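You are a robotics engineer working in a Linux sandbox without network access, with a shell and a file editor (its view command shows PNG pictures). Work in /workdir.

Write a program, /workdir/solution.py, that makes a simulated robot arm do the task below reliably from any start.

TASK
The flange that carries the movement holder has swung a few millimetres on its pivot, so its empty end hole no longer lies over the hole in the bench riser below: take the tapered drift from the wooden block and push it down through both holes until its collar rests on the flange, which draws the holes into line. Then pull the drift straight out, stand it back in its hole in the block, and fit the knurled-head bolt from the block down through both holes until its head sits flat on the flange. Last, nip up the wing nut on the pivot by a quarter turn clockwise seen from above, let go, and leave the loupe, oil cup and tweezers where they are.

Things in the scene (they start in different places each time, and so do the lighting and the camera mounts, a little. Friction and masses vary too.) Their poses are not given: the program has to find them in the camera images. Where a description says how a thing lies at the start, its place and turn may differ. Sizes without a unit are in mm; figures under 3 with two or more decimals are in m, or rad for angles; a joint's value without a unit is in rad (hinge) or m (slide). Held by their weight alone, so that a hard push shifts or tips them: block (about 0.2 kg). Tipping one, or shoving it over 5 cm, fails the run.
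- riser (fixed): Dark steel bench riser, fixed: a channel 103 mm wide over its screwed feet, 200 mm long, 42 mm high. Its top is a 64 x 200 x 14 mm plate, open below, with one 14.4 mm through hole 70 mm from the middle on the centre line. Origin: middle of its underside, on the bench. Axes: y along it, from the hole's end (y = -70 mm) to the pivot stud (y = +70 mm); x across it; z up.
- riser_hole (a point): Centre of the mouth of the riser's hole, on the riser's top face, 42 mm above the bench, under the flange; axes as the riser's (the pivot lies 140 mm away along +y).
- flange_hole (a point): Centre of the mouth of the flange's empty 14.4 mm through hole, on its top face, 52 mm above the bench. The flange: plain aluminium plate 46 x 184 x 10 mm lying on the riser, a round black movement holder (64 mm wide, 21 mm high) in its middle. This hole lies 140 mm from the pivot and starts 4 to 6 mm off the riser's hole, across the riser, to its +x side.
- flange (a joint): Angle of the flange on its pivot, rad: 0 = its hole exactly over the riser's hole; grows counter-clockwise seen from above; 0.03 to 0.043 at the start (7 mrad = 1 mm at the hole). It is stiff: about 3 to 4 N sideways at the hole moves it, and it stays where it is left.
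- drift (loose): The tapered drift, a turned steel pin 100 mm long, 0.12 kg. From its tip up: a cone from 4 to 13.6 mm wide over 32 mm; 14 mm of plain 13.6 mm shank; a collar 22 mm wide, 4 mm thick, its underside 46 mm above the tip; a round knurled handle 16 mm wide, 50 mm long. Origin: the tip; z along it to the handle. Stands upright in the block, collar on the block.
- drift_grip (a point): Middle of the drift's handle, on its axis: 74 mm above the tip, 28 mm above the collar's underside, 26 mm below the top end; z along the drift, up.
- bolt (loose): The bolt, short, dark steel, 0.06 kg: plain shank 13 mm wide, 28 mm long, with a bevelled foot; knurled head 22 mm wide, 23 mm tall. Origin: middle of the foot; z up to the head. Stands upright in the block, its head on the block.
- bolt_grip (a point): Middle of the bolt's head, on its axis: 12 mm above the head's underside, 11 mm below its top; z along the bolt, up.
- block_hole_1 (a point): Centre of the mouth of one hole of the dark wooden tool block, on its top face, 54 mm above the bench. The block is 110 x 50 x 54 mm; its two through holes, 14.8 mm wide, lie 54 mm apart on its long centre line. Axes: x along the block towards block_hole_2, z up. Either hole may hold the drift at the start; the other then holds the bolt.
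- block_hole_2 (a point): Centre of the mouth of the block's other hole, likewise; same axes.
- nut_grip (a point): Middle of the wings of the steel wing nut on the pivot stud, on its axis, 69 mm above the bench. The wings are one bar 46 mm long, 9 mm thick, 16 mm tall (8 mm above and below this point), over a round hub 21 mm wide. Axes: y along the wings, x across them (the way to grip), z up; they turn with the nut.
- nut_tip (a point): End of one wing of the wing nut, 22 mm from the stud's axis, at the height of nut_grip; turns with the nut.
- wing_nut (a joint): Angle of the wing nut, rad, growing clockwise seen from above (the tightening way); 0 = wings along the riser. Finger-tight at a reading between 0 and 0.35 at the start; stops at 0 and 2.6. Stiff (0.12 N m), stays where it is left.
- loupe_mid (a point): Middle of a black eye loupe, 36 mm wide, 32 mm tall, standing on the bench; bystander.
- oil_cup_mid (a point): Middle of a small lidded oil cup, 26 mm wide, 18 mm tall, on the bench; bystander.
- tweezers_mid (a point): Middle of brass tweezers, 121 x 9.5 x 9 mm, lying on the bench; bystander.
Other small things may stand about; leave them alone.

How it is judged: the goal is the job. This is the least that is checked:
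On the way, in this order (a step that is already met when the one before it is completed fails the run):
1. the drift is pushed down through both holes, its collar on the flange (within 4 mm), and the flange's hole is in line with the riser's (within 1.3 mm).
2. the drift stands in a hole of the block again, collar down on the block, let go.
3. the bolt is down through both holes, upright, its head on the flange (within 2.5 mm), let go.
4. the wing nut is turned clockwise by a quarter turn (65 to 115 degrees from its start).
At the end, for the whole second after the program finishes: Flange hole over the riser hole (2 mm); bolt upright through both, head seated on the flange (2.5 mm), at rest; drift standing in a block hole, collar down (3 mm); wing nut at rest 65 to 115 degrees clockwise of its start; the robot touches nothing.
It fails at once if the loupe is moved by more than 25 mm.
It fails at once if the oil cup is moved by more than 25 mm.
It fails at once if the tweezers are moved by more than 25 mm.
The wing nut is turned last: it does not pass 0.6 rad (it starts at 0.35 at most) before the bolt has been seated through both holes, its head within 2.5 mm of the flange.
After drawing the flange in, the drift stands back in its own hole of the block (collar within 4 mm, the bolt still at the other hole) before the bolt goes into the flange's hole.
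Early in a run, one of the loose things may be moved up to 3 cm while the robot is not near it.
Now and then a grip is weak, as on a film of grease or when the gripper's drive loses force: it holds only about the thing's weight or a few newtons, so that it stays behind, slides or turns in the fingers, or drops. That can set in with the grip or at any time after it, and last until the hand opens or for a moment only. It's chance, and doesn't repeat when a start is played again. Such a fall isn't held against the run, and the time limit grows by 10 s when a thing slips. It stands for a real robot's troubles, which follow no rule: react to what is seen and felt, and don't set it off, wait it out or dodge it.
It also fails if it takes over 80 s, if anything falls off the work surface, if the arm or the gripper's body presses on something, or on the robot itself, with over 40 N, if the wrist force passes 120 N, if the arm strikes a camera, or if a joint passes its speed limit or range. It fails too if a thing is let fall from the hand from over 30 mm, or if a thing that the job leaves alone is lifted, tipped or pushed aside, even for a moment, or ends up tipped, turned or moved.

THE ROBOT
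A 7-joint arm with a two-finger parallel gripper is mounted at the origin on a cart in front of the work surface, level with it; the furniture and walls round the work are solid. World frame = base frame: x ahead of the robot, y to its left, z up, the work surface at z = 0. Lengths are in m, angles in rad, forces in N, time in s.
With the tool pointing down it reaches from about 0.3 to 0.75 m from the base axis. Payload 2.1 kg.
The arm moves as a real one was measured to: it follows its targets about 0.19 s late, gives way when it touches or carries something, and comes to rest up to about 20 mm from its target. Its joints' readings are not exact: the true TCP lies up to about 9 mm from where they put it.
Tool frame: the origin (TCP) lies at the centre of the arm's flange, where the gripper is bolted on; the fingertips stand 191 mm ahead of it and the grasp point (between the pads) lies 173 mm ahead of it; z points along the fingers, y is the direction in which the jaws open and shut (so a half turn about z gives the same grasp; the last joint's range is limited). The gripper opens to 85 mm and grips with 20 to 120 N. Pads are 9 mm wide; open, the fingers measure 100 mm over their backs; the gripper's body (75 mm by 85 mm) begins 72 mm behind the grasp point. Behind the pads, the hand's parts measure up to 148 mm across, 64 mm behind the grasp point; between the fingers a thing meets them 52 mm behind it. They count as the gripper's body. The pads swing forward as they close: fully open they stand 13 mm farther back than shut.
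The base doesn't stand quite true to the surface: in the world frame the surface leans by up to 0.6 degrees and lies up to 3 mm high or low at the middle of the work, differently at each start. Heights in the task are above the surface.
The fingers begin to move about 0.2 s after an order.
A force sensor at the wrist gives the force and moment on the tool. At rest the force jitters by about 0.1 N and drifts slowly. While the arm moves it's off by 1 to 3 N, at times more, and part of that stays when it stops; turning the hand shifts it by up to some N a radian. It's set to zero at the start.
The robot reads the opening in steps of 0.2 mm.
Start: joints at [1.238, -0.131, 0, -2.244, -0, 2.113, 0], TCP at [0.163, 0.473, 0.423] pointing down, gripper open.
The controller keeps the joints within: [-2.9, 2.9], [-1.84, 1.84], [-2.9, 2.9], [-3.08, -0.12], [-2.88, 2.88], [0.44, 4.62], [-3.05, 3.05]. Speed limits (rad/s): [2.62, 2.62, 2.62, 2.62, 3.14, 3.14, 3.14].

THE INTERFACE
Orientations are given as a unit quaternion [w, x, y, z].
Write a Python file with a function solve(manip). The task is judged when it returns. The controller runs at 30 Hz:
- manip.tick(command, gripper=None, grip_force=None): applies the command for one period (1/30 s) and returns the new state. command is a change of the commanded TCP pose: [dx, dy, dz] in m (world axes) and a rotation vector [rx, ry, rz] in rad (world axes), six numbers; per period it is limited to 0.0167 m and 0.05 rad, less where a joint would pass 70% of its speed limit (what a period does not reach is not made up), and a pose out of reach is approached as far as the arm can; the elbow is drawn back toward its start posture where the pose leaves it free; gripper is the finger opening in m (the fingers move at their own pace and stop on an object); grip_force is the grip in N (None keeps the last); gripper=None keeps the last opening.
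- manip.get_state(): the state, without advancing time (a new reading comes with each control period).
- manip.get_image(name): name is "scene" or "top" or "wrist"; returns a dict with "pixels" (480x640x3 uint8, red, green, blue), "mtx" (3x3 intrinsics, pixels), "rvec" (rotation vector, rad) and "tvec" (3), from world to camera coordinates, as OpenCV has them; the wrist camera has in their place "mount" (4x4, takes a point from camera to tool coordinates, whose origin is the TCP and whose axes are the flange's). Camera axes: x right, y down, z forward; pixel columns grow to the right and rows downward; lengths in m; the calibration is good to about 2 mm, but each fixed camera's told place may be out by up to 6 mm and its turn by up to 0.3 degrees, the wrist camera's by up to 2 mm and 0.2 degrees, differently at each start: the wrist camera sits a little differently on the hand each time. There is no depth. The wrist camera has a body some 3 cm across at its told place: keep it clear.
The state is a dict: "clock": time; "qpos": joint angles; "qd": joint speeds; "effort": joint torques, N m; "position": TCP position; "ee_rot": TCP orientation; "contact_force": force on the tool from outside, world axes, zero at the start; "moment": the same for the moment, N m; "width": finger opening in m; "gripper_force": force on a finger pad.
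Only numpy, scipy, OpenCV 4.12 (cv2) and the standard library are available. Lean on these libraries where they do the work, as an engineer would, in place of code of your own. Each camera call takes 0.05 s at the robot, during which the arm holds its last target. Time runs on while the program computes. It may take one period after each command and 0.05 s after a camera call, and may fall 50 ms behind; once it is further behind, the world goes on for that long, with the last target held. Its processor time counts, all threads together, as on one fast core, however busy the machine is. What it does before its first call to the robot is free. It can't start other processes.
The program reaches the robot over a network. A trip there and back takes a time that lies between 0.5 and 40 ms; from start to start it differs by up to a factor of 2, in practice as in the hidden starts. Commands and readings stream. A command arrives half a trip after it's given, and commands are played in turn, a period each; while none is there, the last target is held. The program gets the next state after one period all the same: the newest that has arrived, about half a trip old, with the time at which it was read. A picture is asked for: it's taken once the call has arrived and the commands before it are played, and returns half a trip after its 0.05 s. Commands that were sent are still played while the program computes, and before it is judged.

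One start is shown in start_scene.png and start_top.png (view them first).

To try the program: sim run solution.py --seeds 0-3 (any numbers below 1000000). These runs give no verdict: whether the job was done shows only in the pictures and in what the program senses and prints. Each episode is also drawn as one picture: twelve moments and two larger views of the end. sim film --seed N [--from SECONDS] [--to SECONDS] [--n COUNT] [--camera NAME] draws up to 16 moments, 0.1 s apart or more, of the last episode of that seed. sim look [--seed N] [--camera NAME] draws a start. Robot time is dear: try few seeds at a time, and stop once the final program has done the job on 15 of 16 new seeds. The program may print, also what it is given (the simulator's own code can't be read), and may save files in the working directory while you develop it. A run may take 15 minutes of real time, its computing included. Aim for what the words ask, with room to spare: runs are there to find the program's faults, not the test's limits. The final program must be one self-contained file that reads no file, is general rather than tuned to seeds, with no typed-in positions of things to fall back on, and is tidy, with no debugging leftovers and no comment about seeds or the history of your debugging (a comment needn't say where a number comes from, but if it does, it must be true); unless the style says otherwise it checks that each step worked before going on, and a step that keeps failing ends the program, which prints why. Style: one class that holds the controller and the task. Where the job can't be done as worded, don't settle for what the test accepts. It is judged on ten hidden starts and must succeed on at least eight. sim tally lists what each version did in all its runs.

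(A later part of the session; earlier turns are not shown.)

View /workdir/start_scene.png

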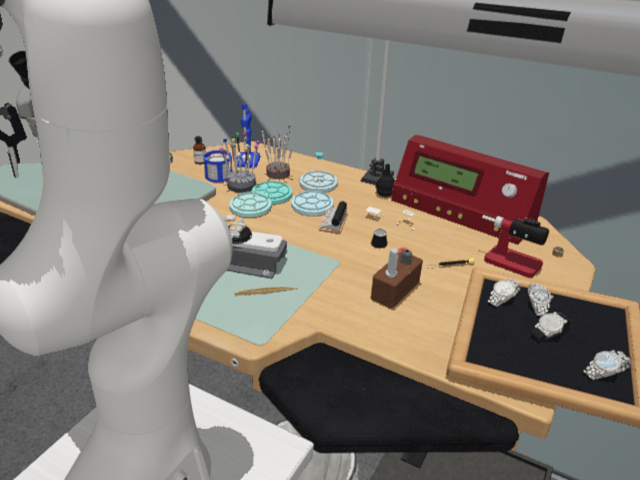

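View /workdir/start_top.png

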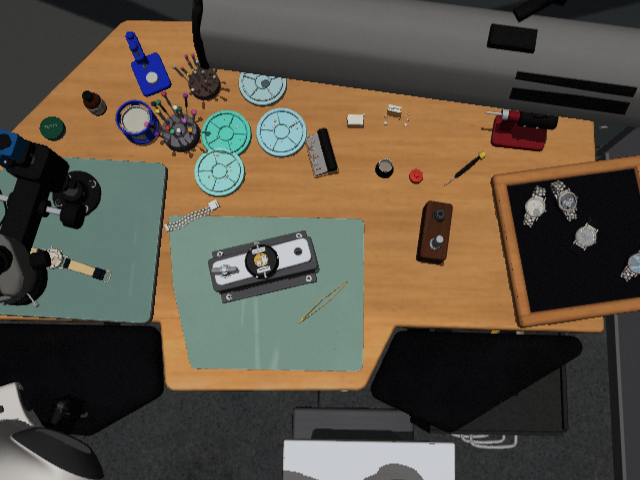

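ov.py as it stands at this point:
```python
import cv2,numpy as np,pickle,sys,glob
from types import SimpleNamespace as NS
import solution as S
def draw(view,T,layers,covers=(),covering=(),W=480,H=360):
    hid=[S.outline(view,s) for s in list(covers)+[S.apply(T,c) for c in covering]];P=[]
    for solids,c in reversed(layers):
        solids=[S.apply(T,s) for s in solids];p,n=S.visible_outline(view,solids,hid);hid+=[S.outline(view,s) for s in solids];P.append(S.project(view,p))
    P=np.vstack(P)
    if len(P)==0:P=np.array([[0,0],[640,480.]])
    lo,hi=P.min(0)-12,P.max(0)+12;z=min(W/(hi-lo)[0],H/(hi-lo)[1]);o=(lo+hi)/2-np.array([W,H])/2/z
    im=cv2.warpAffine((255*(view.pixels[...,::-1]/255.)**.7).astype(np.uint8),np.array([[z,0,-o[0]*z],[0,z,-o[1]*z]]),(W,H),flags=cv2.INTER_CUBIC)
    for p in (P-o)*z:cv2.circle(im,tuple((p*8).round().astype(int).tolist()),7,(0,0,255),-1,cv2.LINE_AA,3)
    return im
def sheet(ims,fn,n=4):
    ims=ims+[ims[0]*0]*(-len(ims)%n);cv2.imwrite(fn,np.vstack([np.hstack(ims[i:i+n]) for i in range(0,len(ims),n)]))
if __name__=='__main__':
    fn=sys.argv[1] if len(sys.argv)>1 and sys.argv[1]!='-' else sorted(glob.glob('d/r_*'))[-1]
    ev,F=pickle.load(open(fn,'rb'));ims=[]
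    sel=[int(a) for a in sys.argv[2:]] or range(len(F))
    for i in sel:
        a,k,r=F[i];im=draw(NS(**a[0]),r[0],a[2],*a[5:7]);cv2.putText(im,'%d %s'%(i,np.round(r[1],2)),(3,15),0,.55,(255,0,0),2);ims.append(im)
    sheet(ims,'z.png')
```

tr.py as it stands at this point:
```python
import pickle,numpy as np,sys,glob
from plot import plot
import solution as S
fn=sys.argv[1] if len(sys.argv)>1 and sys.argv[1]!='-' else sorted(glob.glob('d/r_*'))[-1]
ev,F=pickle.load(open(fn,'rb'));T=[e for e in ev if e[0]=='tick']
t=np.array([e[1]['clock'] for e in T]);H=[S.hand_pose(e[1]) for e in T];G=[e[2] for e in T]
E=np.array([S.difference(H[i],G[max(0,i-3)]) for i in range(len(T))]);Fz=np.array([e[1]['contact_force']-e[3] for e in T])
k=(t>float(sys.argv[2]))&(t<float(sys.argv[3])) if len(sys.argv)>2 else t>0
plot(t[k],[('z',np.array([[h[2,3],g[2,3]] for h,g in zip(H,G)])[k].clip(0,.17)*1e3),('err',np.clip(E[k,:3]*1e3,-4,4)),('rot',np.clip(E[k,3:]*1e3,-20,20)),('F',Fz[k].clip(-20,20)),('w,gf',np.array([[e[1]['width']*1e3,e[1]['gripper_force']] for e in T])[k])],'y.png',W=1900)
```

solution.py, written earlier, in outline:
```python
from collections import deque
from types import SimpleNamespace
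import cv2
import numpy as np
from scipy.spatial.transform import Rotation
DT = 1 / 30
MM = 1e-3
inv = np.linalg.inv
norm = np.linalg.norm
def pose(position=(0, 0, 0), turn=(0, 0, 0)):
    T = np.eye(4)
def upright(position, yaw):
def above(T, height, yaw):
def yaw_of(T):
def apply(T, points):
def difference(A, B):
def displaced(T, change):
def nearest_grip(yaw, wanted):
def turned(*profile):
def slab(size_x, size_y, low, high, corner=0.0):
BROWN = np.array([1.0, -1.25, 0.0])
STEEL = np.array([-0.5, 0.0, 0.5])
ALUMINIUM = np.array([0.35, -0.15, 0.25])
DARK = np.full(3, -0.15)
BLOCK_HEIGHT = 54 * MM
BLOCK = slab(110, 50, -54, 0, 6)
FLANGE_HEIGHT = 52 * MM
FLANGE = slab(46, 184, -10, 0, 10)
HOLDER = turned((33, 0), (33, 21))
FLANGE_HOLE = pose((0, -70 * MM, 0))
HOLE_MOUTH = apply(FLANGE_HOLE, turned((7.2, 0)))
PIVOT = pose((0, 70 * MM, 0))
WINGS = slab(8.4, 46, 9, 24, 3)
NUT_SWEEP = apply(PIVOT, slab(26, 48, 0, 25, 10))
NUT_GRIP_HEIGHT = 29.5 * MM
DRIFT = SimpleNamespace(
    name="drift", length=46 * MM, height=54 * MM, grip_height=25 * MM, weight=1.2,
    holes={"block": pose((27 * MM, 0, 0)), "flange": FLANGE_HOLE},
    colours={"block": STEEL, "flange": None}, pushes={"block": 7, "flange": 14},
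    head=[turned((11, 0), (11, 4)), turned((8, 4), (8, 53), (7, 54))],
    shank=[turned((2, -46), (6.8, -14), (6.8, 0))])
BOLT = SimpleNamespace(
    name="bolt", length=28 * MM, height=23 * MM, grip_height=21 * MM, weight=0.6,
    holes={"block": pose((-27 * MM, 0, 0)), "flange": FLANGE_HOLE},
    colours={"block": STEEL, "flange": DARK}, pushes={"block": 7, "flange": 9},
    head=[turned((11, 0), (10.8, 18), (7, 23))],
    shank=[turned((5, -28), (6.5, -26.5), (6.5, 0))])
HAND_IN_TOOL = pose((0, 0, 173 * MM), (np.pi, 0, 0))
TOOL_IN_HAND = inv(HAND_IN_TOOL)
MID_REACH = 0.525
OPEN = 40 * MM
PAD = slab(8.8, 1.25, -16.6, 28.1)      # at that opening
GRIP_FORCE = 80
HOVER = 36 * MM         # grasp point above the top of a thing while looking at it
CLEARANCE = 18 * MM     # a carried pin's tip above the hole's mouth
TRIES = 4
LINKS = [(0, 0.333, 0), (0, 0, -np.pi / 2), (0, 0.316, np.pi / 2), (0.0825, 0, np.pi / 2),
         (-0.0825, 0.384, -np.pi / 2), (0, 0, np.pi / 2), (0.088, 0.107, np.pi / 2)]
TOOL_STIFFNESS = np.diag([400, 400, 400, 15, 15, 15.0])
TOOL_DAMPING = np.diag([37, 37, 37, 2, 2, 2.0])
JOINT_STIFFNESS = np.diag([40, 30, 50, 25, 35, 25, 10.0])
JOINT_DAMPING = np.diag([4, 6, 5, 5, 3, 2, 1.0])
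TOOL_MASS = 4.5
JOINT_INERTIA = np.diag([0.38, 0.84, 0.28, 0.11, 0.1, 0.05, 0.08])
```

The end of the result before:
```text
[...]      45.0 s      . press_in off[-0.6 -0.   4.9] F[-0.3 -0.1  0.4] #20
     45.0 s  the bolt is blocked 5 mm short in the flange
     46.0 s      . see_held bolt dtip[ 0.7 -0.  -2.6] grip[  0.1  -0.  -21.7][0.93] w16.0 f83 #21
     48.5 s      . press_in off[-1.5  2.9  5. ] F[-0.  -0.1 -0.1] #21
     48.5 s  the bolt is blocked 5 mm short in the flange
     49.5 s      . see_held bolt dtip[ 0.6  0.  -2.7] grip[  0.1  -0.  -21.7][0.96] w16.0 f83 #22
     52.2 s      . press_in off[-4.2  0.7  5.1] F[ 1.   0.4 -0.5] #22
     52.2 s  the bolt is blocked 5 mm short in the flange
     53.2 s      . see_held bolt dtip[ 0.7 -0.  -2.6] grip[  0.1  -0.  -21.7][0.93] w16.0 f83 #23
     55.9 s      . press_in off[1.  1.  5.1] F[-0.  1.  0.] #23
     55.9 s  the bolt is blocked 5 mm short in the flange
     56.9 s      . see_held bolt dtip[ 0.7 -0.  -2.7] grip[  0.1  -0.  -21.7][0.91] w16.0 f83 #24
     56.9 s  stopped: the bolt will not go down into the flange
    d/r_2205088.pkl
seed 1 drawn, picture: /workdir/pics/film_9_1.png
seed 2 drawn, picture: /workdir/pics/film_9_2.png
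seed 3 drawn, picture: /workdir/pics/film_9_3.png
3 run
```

```bash
cd /workdir; python3 ov.py - 6 7 8 14 15 16 17 18; python3 tr.py - 12 36
```

View /workdir/z.png

View /workdir/y.png

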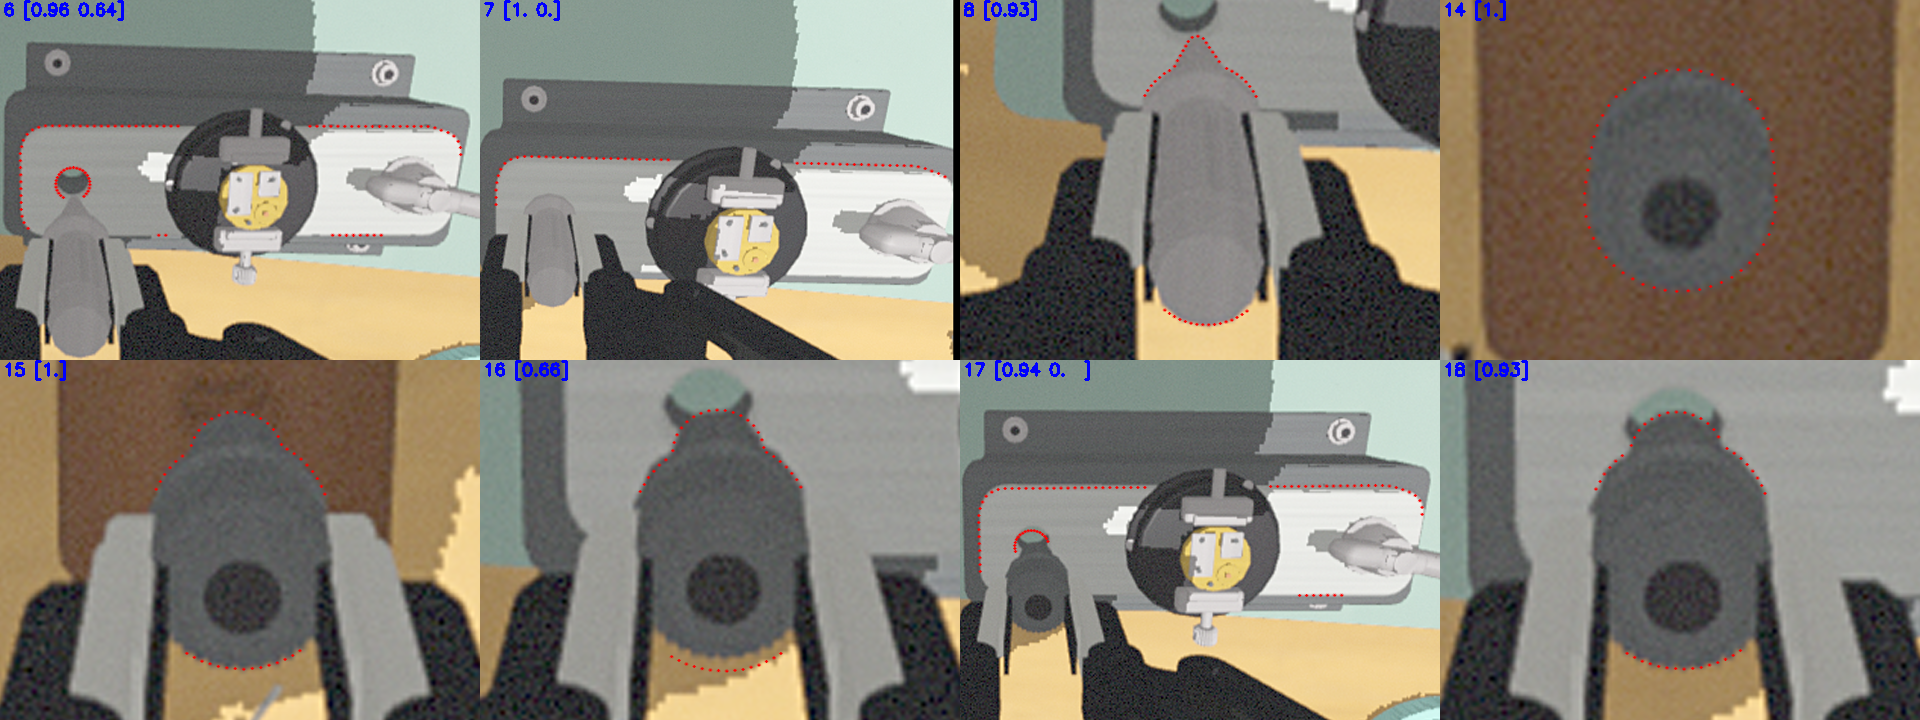

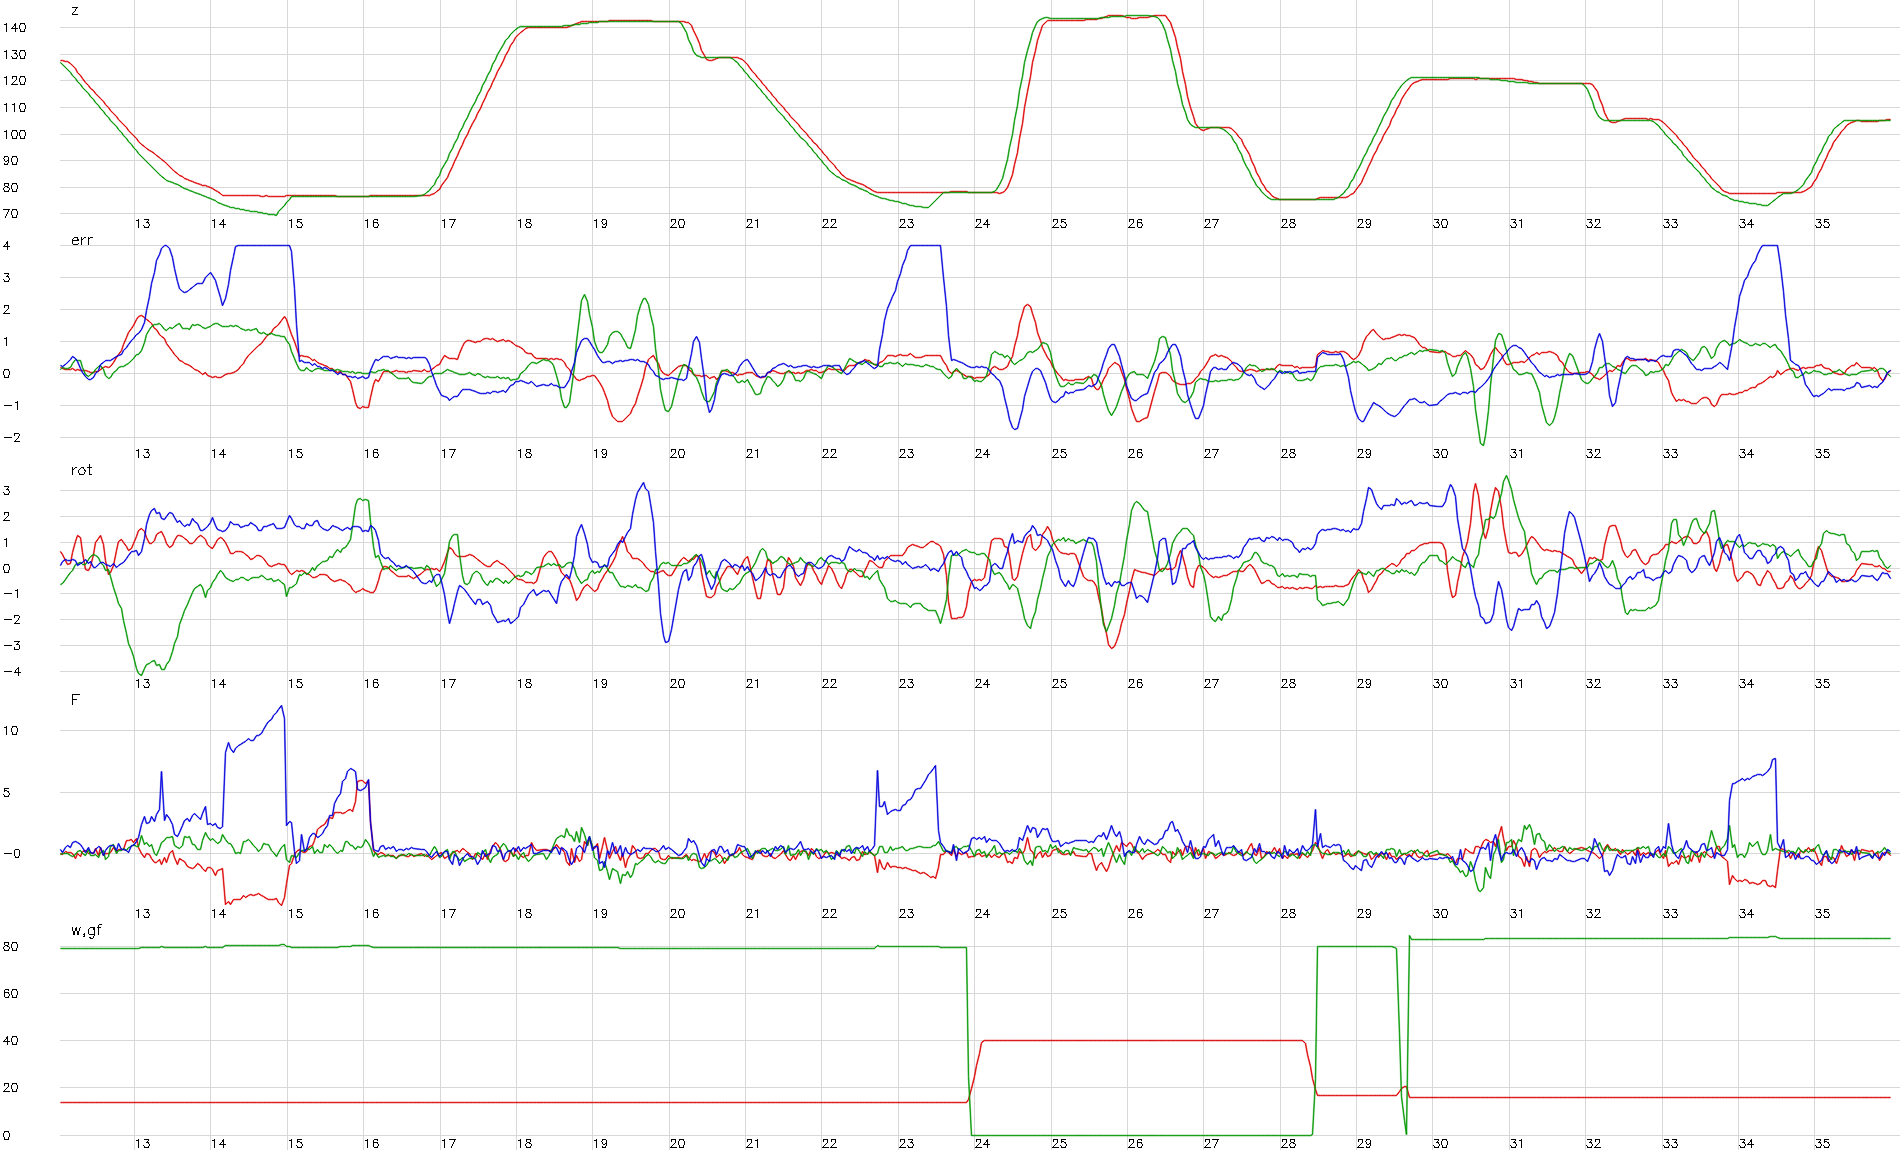

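```bash
cd /workdir; cat > t5.py <<'E'
import cv2,numpy as np,pickle,glob,time
from types import SimpleNamespace as NS
import solution as S,ov
np.set_printoptions(precision=1,suppress=True,linewidth=150)
C=[]
for fn in sorted(glob.glob('d/r_*'))[1:]:
    ev,F=pickle.load(open(fn,'rb'))
    for i,(a,k,r) in enumerate(F):
        if a[3][4]==30 and i<21:C.append((fn[-8:-4],i,NS(**a[0]),a[1],a[2]))
ims=[]
for fn,i,v,g,l in C:
    drift=len(l[0][0])==3;L=.046 if drift else .028
    so=[S.turned((11,0),(11,4)),S.turned((8,4),(8,53),(7,54)),S.turned((2,-46),(6.8,-14),(6.8,0))] if drift else [S.turned((11,0),(10.8,18),(7,23)),S.turned((5,-28),(6.5,-26.5),(6.5,0))]
    o=''
    for col in (l[0][1],None):
        T,s=S.fit_outlines(v,g,[(so,col)],(.3,.3,4,3,30,0),(7,5,3,2),v.covers);d=S.inv(g)@T
        o+=' | %s %s %4d %.2f'%(d[:3,3]*1e3,(S.apply(d,(0,0,-L))+(0,0,L))*1e3,d[0,2]*1e3,s[0])
    print(fn,i,'drift' if drift else 'bolt ',o)
    if l[0][1] is not None and l[0][1][1]==0 and i<20 and i not in range(9,14):ims.append(ov.draw(v,g,[(so,0)],v.covers,W=480,H=600))
ov.sheet(ims[:8],'z.png')
E
python3 t5.py
```

View /workdir/z.png

```text
9699 4 drift  | [ 0.4  0.1 -0.4] [ 0.8 -0.1 -0.4]   -9 0.80 | [ 0.5  0.  -0.9] [ 1.  -0.  -0.9]  -10 0.94
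9699 6 drift  | [ 0.5 -0.  -0.6] [ 1.2 -0.1 -0.6]  -16 0.80 | [ 0.5 -0.  -0.6] [ 1.2 -0.1 -0.6]  -16 0.80
9699 9 drift  | [ 0.4  0.  -0.6] [ 1.2 -0.  -0.6]  -16 0.70 | [ 0.4  0.  -0.6] [ 1.2 -0.  -0.6]  -16 0.70
9699 11 drift  | [ 0.4  0.2 -0.4] [ 0.9 -0.  -0.4]  -10 0.75 | [ 0.5  0.  -0.7] [ 1.1 -0.  -0.7]  -12 0.94
9699 14 bolt   | [ 0.2 -0.1  2.6] [ 1.2 -0.1  2.6]  -33 0.95 | [ 0.1 -0.2  3. ] [ 1.  -0.1  3.1]  -31 0.93
9699 16 bolt   | [ 0.4 -0.1  1.7] [ 0.7 -0.1  1.7]  -12 0.84 | [ 0.4 -0.1  1.7] [ 0.7 -0.1  1.7]  -12 0.84
4855 8 drift  | [ 0.5 -0.  -1.5] [ 0.8  0.  -1.5]   -8 0.96 | [ 0.5 -0.  -1.5] [ 0.8  0.  -1.5]   -8 0.92
4855 9 drift  | [ 0.4  0.  -1.5] [ 0.9 -0.  -1.5]   -9 0.96 | [ 0.4  0.  -1.5] [ 0.9 -0.  -1.5]   -9 0.96
4855 12 drift  | [ 0.5  0.  -1.6] [ 0.9  0.  -1.6]   -8 0.92 | [ 0.5  0.  -1.6] [ 0.9  0.  -1.6]   -8 0.92
4855 13 drift  | [ 0.5  0.  -1.6] [ 0.8  0.  -1.6]   -7 0.98 | [ 0.5  0.  -1.6] [ 0.9  0.  -1.6]   -7 0.94
4855 19 bolt   | [ 0.2 -0.2 -1. ] [ 0.8 -0.2 -1. ]  -21 1.00 | [ 0.2 -0.2 -1. ] [ 0.8 -0.2 -1. ]  -21 1.00
4855 20 bolt   | [-0.  -0.1 -1. ] [-0.1 -0.1 -1. ]    2 0.86 | [-0.  -0.1 -1. ] [-0.1 -0.1 -1. ]    2 0.86
4901 5 drift  | [ 0.4  0.2 -1. ] [ 1.   0.2 -1. ]  -13 0.81 | [ 0.3  0.2 -0.9] [ 0.9  0.2 -0.9]  -13 0.79
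4901 6 drift  | [ 0.5  0.  -0.8] [ 1.2  0.1 -0.8]  -17 0.96 | [ 0.5  0.  -0.8] [ 1.2  0.1 -0.8]  -17 0.96
4901 9 drift  | [ 0.4  0.1 -0.8] [ 1.1  0.1 -0.8]  -14 0.88 | [ 0.4  0.1 -0.8] [ 1.1  0.1 -0.8]  -14 0.88
4901 10 drift  | [ 0.4  0.1 -1. ] [ 1.   0.2 -1. ]  -13 0.83 | [ 0.3  0.2 -0.9] [ 0.9  0.2 -0.9]  -13 0.72
4901 16 bolt   | [ 0.3 -0.   2.6] [1.4 0.  2.6]  -37 1.00 | [ 0.3 -0.   2.6] [1.4 0.  2.6]  -37 0.98
4901 17 bolt   | [0.4 0.1 1.6] [0.3 0.1 1.6]    1 0.75 | [0.4 0.  1.7] [0.5 0.1 1.7]   -4 0.77
5088 4 drift  | [ 0.3  0.  -0.5] [ 1.2 -0.  -0.5]  -19 0.90 | [ 0.2  0.  -0.1] [ 1.  -0.  -0.1]  -17 0.74
5088 5 drift  | [ 0.4  0.  -1.2] [ 1.5  0.  -1.1]  -22 0.93 | [ 0.4  0.  -1.2] [ 1.5  0.  -1.1]  -22 0.93
5088 8 drift  | [ 0.4  0.  -1. ] [ 1.5  0.  -1. ]  -24 0.93 | [ 0.4  0.  -1. ] [ 1.5  0.  -1. ]  -24 0.93
5088 9 drift  | [ 0.3  0.  -0.7] [ 1.2 -0.  -0.7]  -19 0.90 | [ 0.3  0.  -0.4] [ 1.1 -0.  -0.4]  -18 0.79
5088 15 bolt   | [-0.   0.  -4.4] [ 1.   0.  -4.4]  -38 1.00 | [-0.   0.  -4.4] [ 1.   0.  -4.4]  -37 1.00
5088 16 bolt   | [-0.1  0.1 -3.5] [ 0.7  0.  -3.5]  -28 0.78 | [ 0.   0.  -4.5] [ 1.   0.  -4.4]  -35 0.98
5088 18 bolt   | [-0.   0.  -4.2] [ 1.1  0.1 -4.2]  -40 0.93 | [-0.1  0.  -4.2] [ 1.1  0.  -4.2]  -41 0.95
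5088 19 bolt   | [-0.   0.  -4.3] [ 1.1  0.  -4.2]  -40 0.93 | [-0.   0.  -4.2] [ 1.1  0.  -4.2]  -41 0.93
5088 20 bolt   | [-0.   0.  -4.2] [ 1.1  0.  -4.2]  -42 0.91 | [-0.   0.  -4.2] [ 1.1  0.  -4.2]  -42 0.91
```

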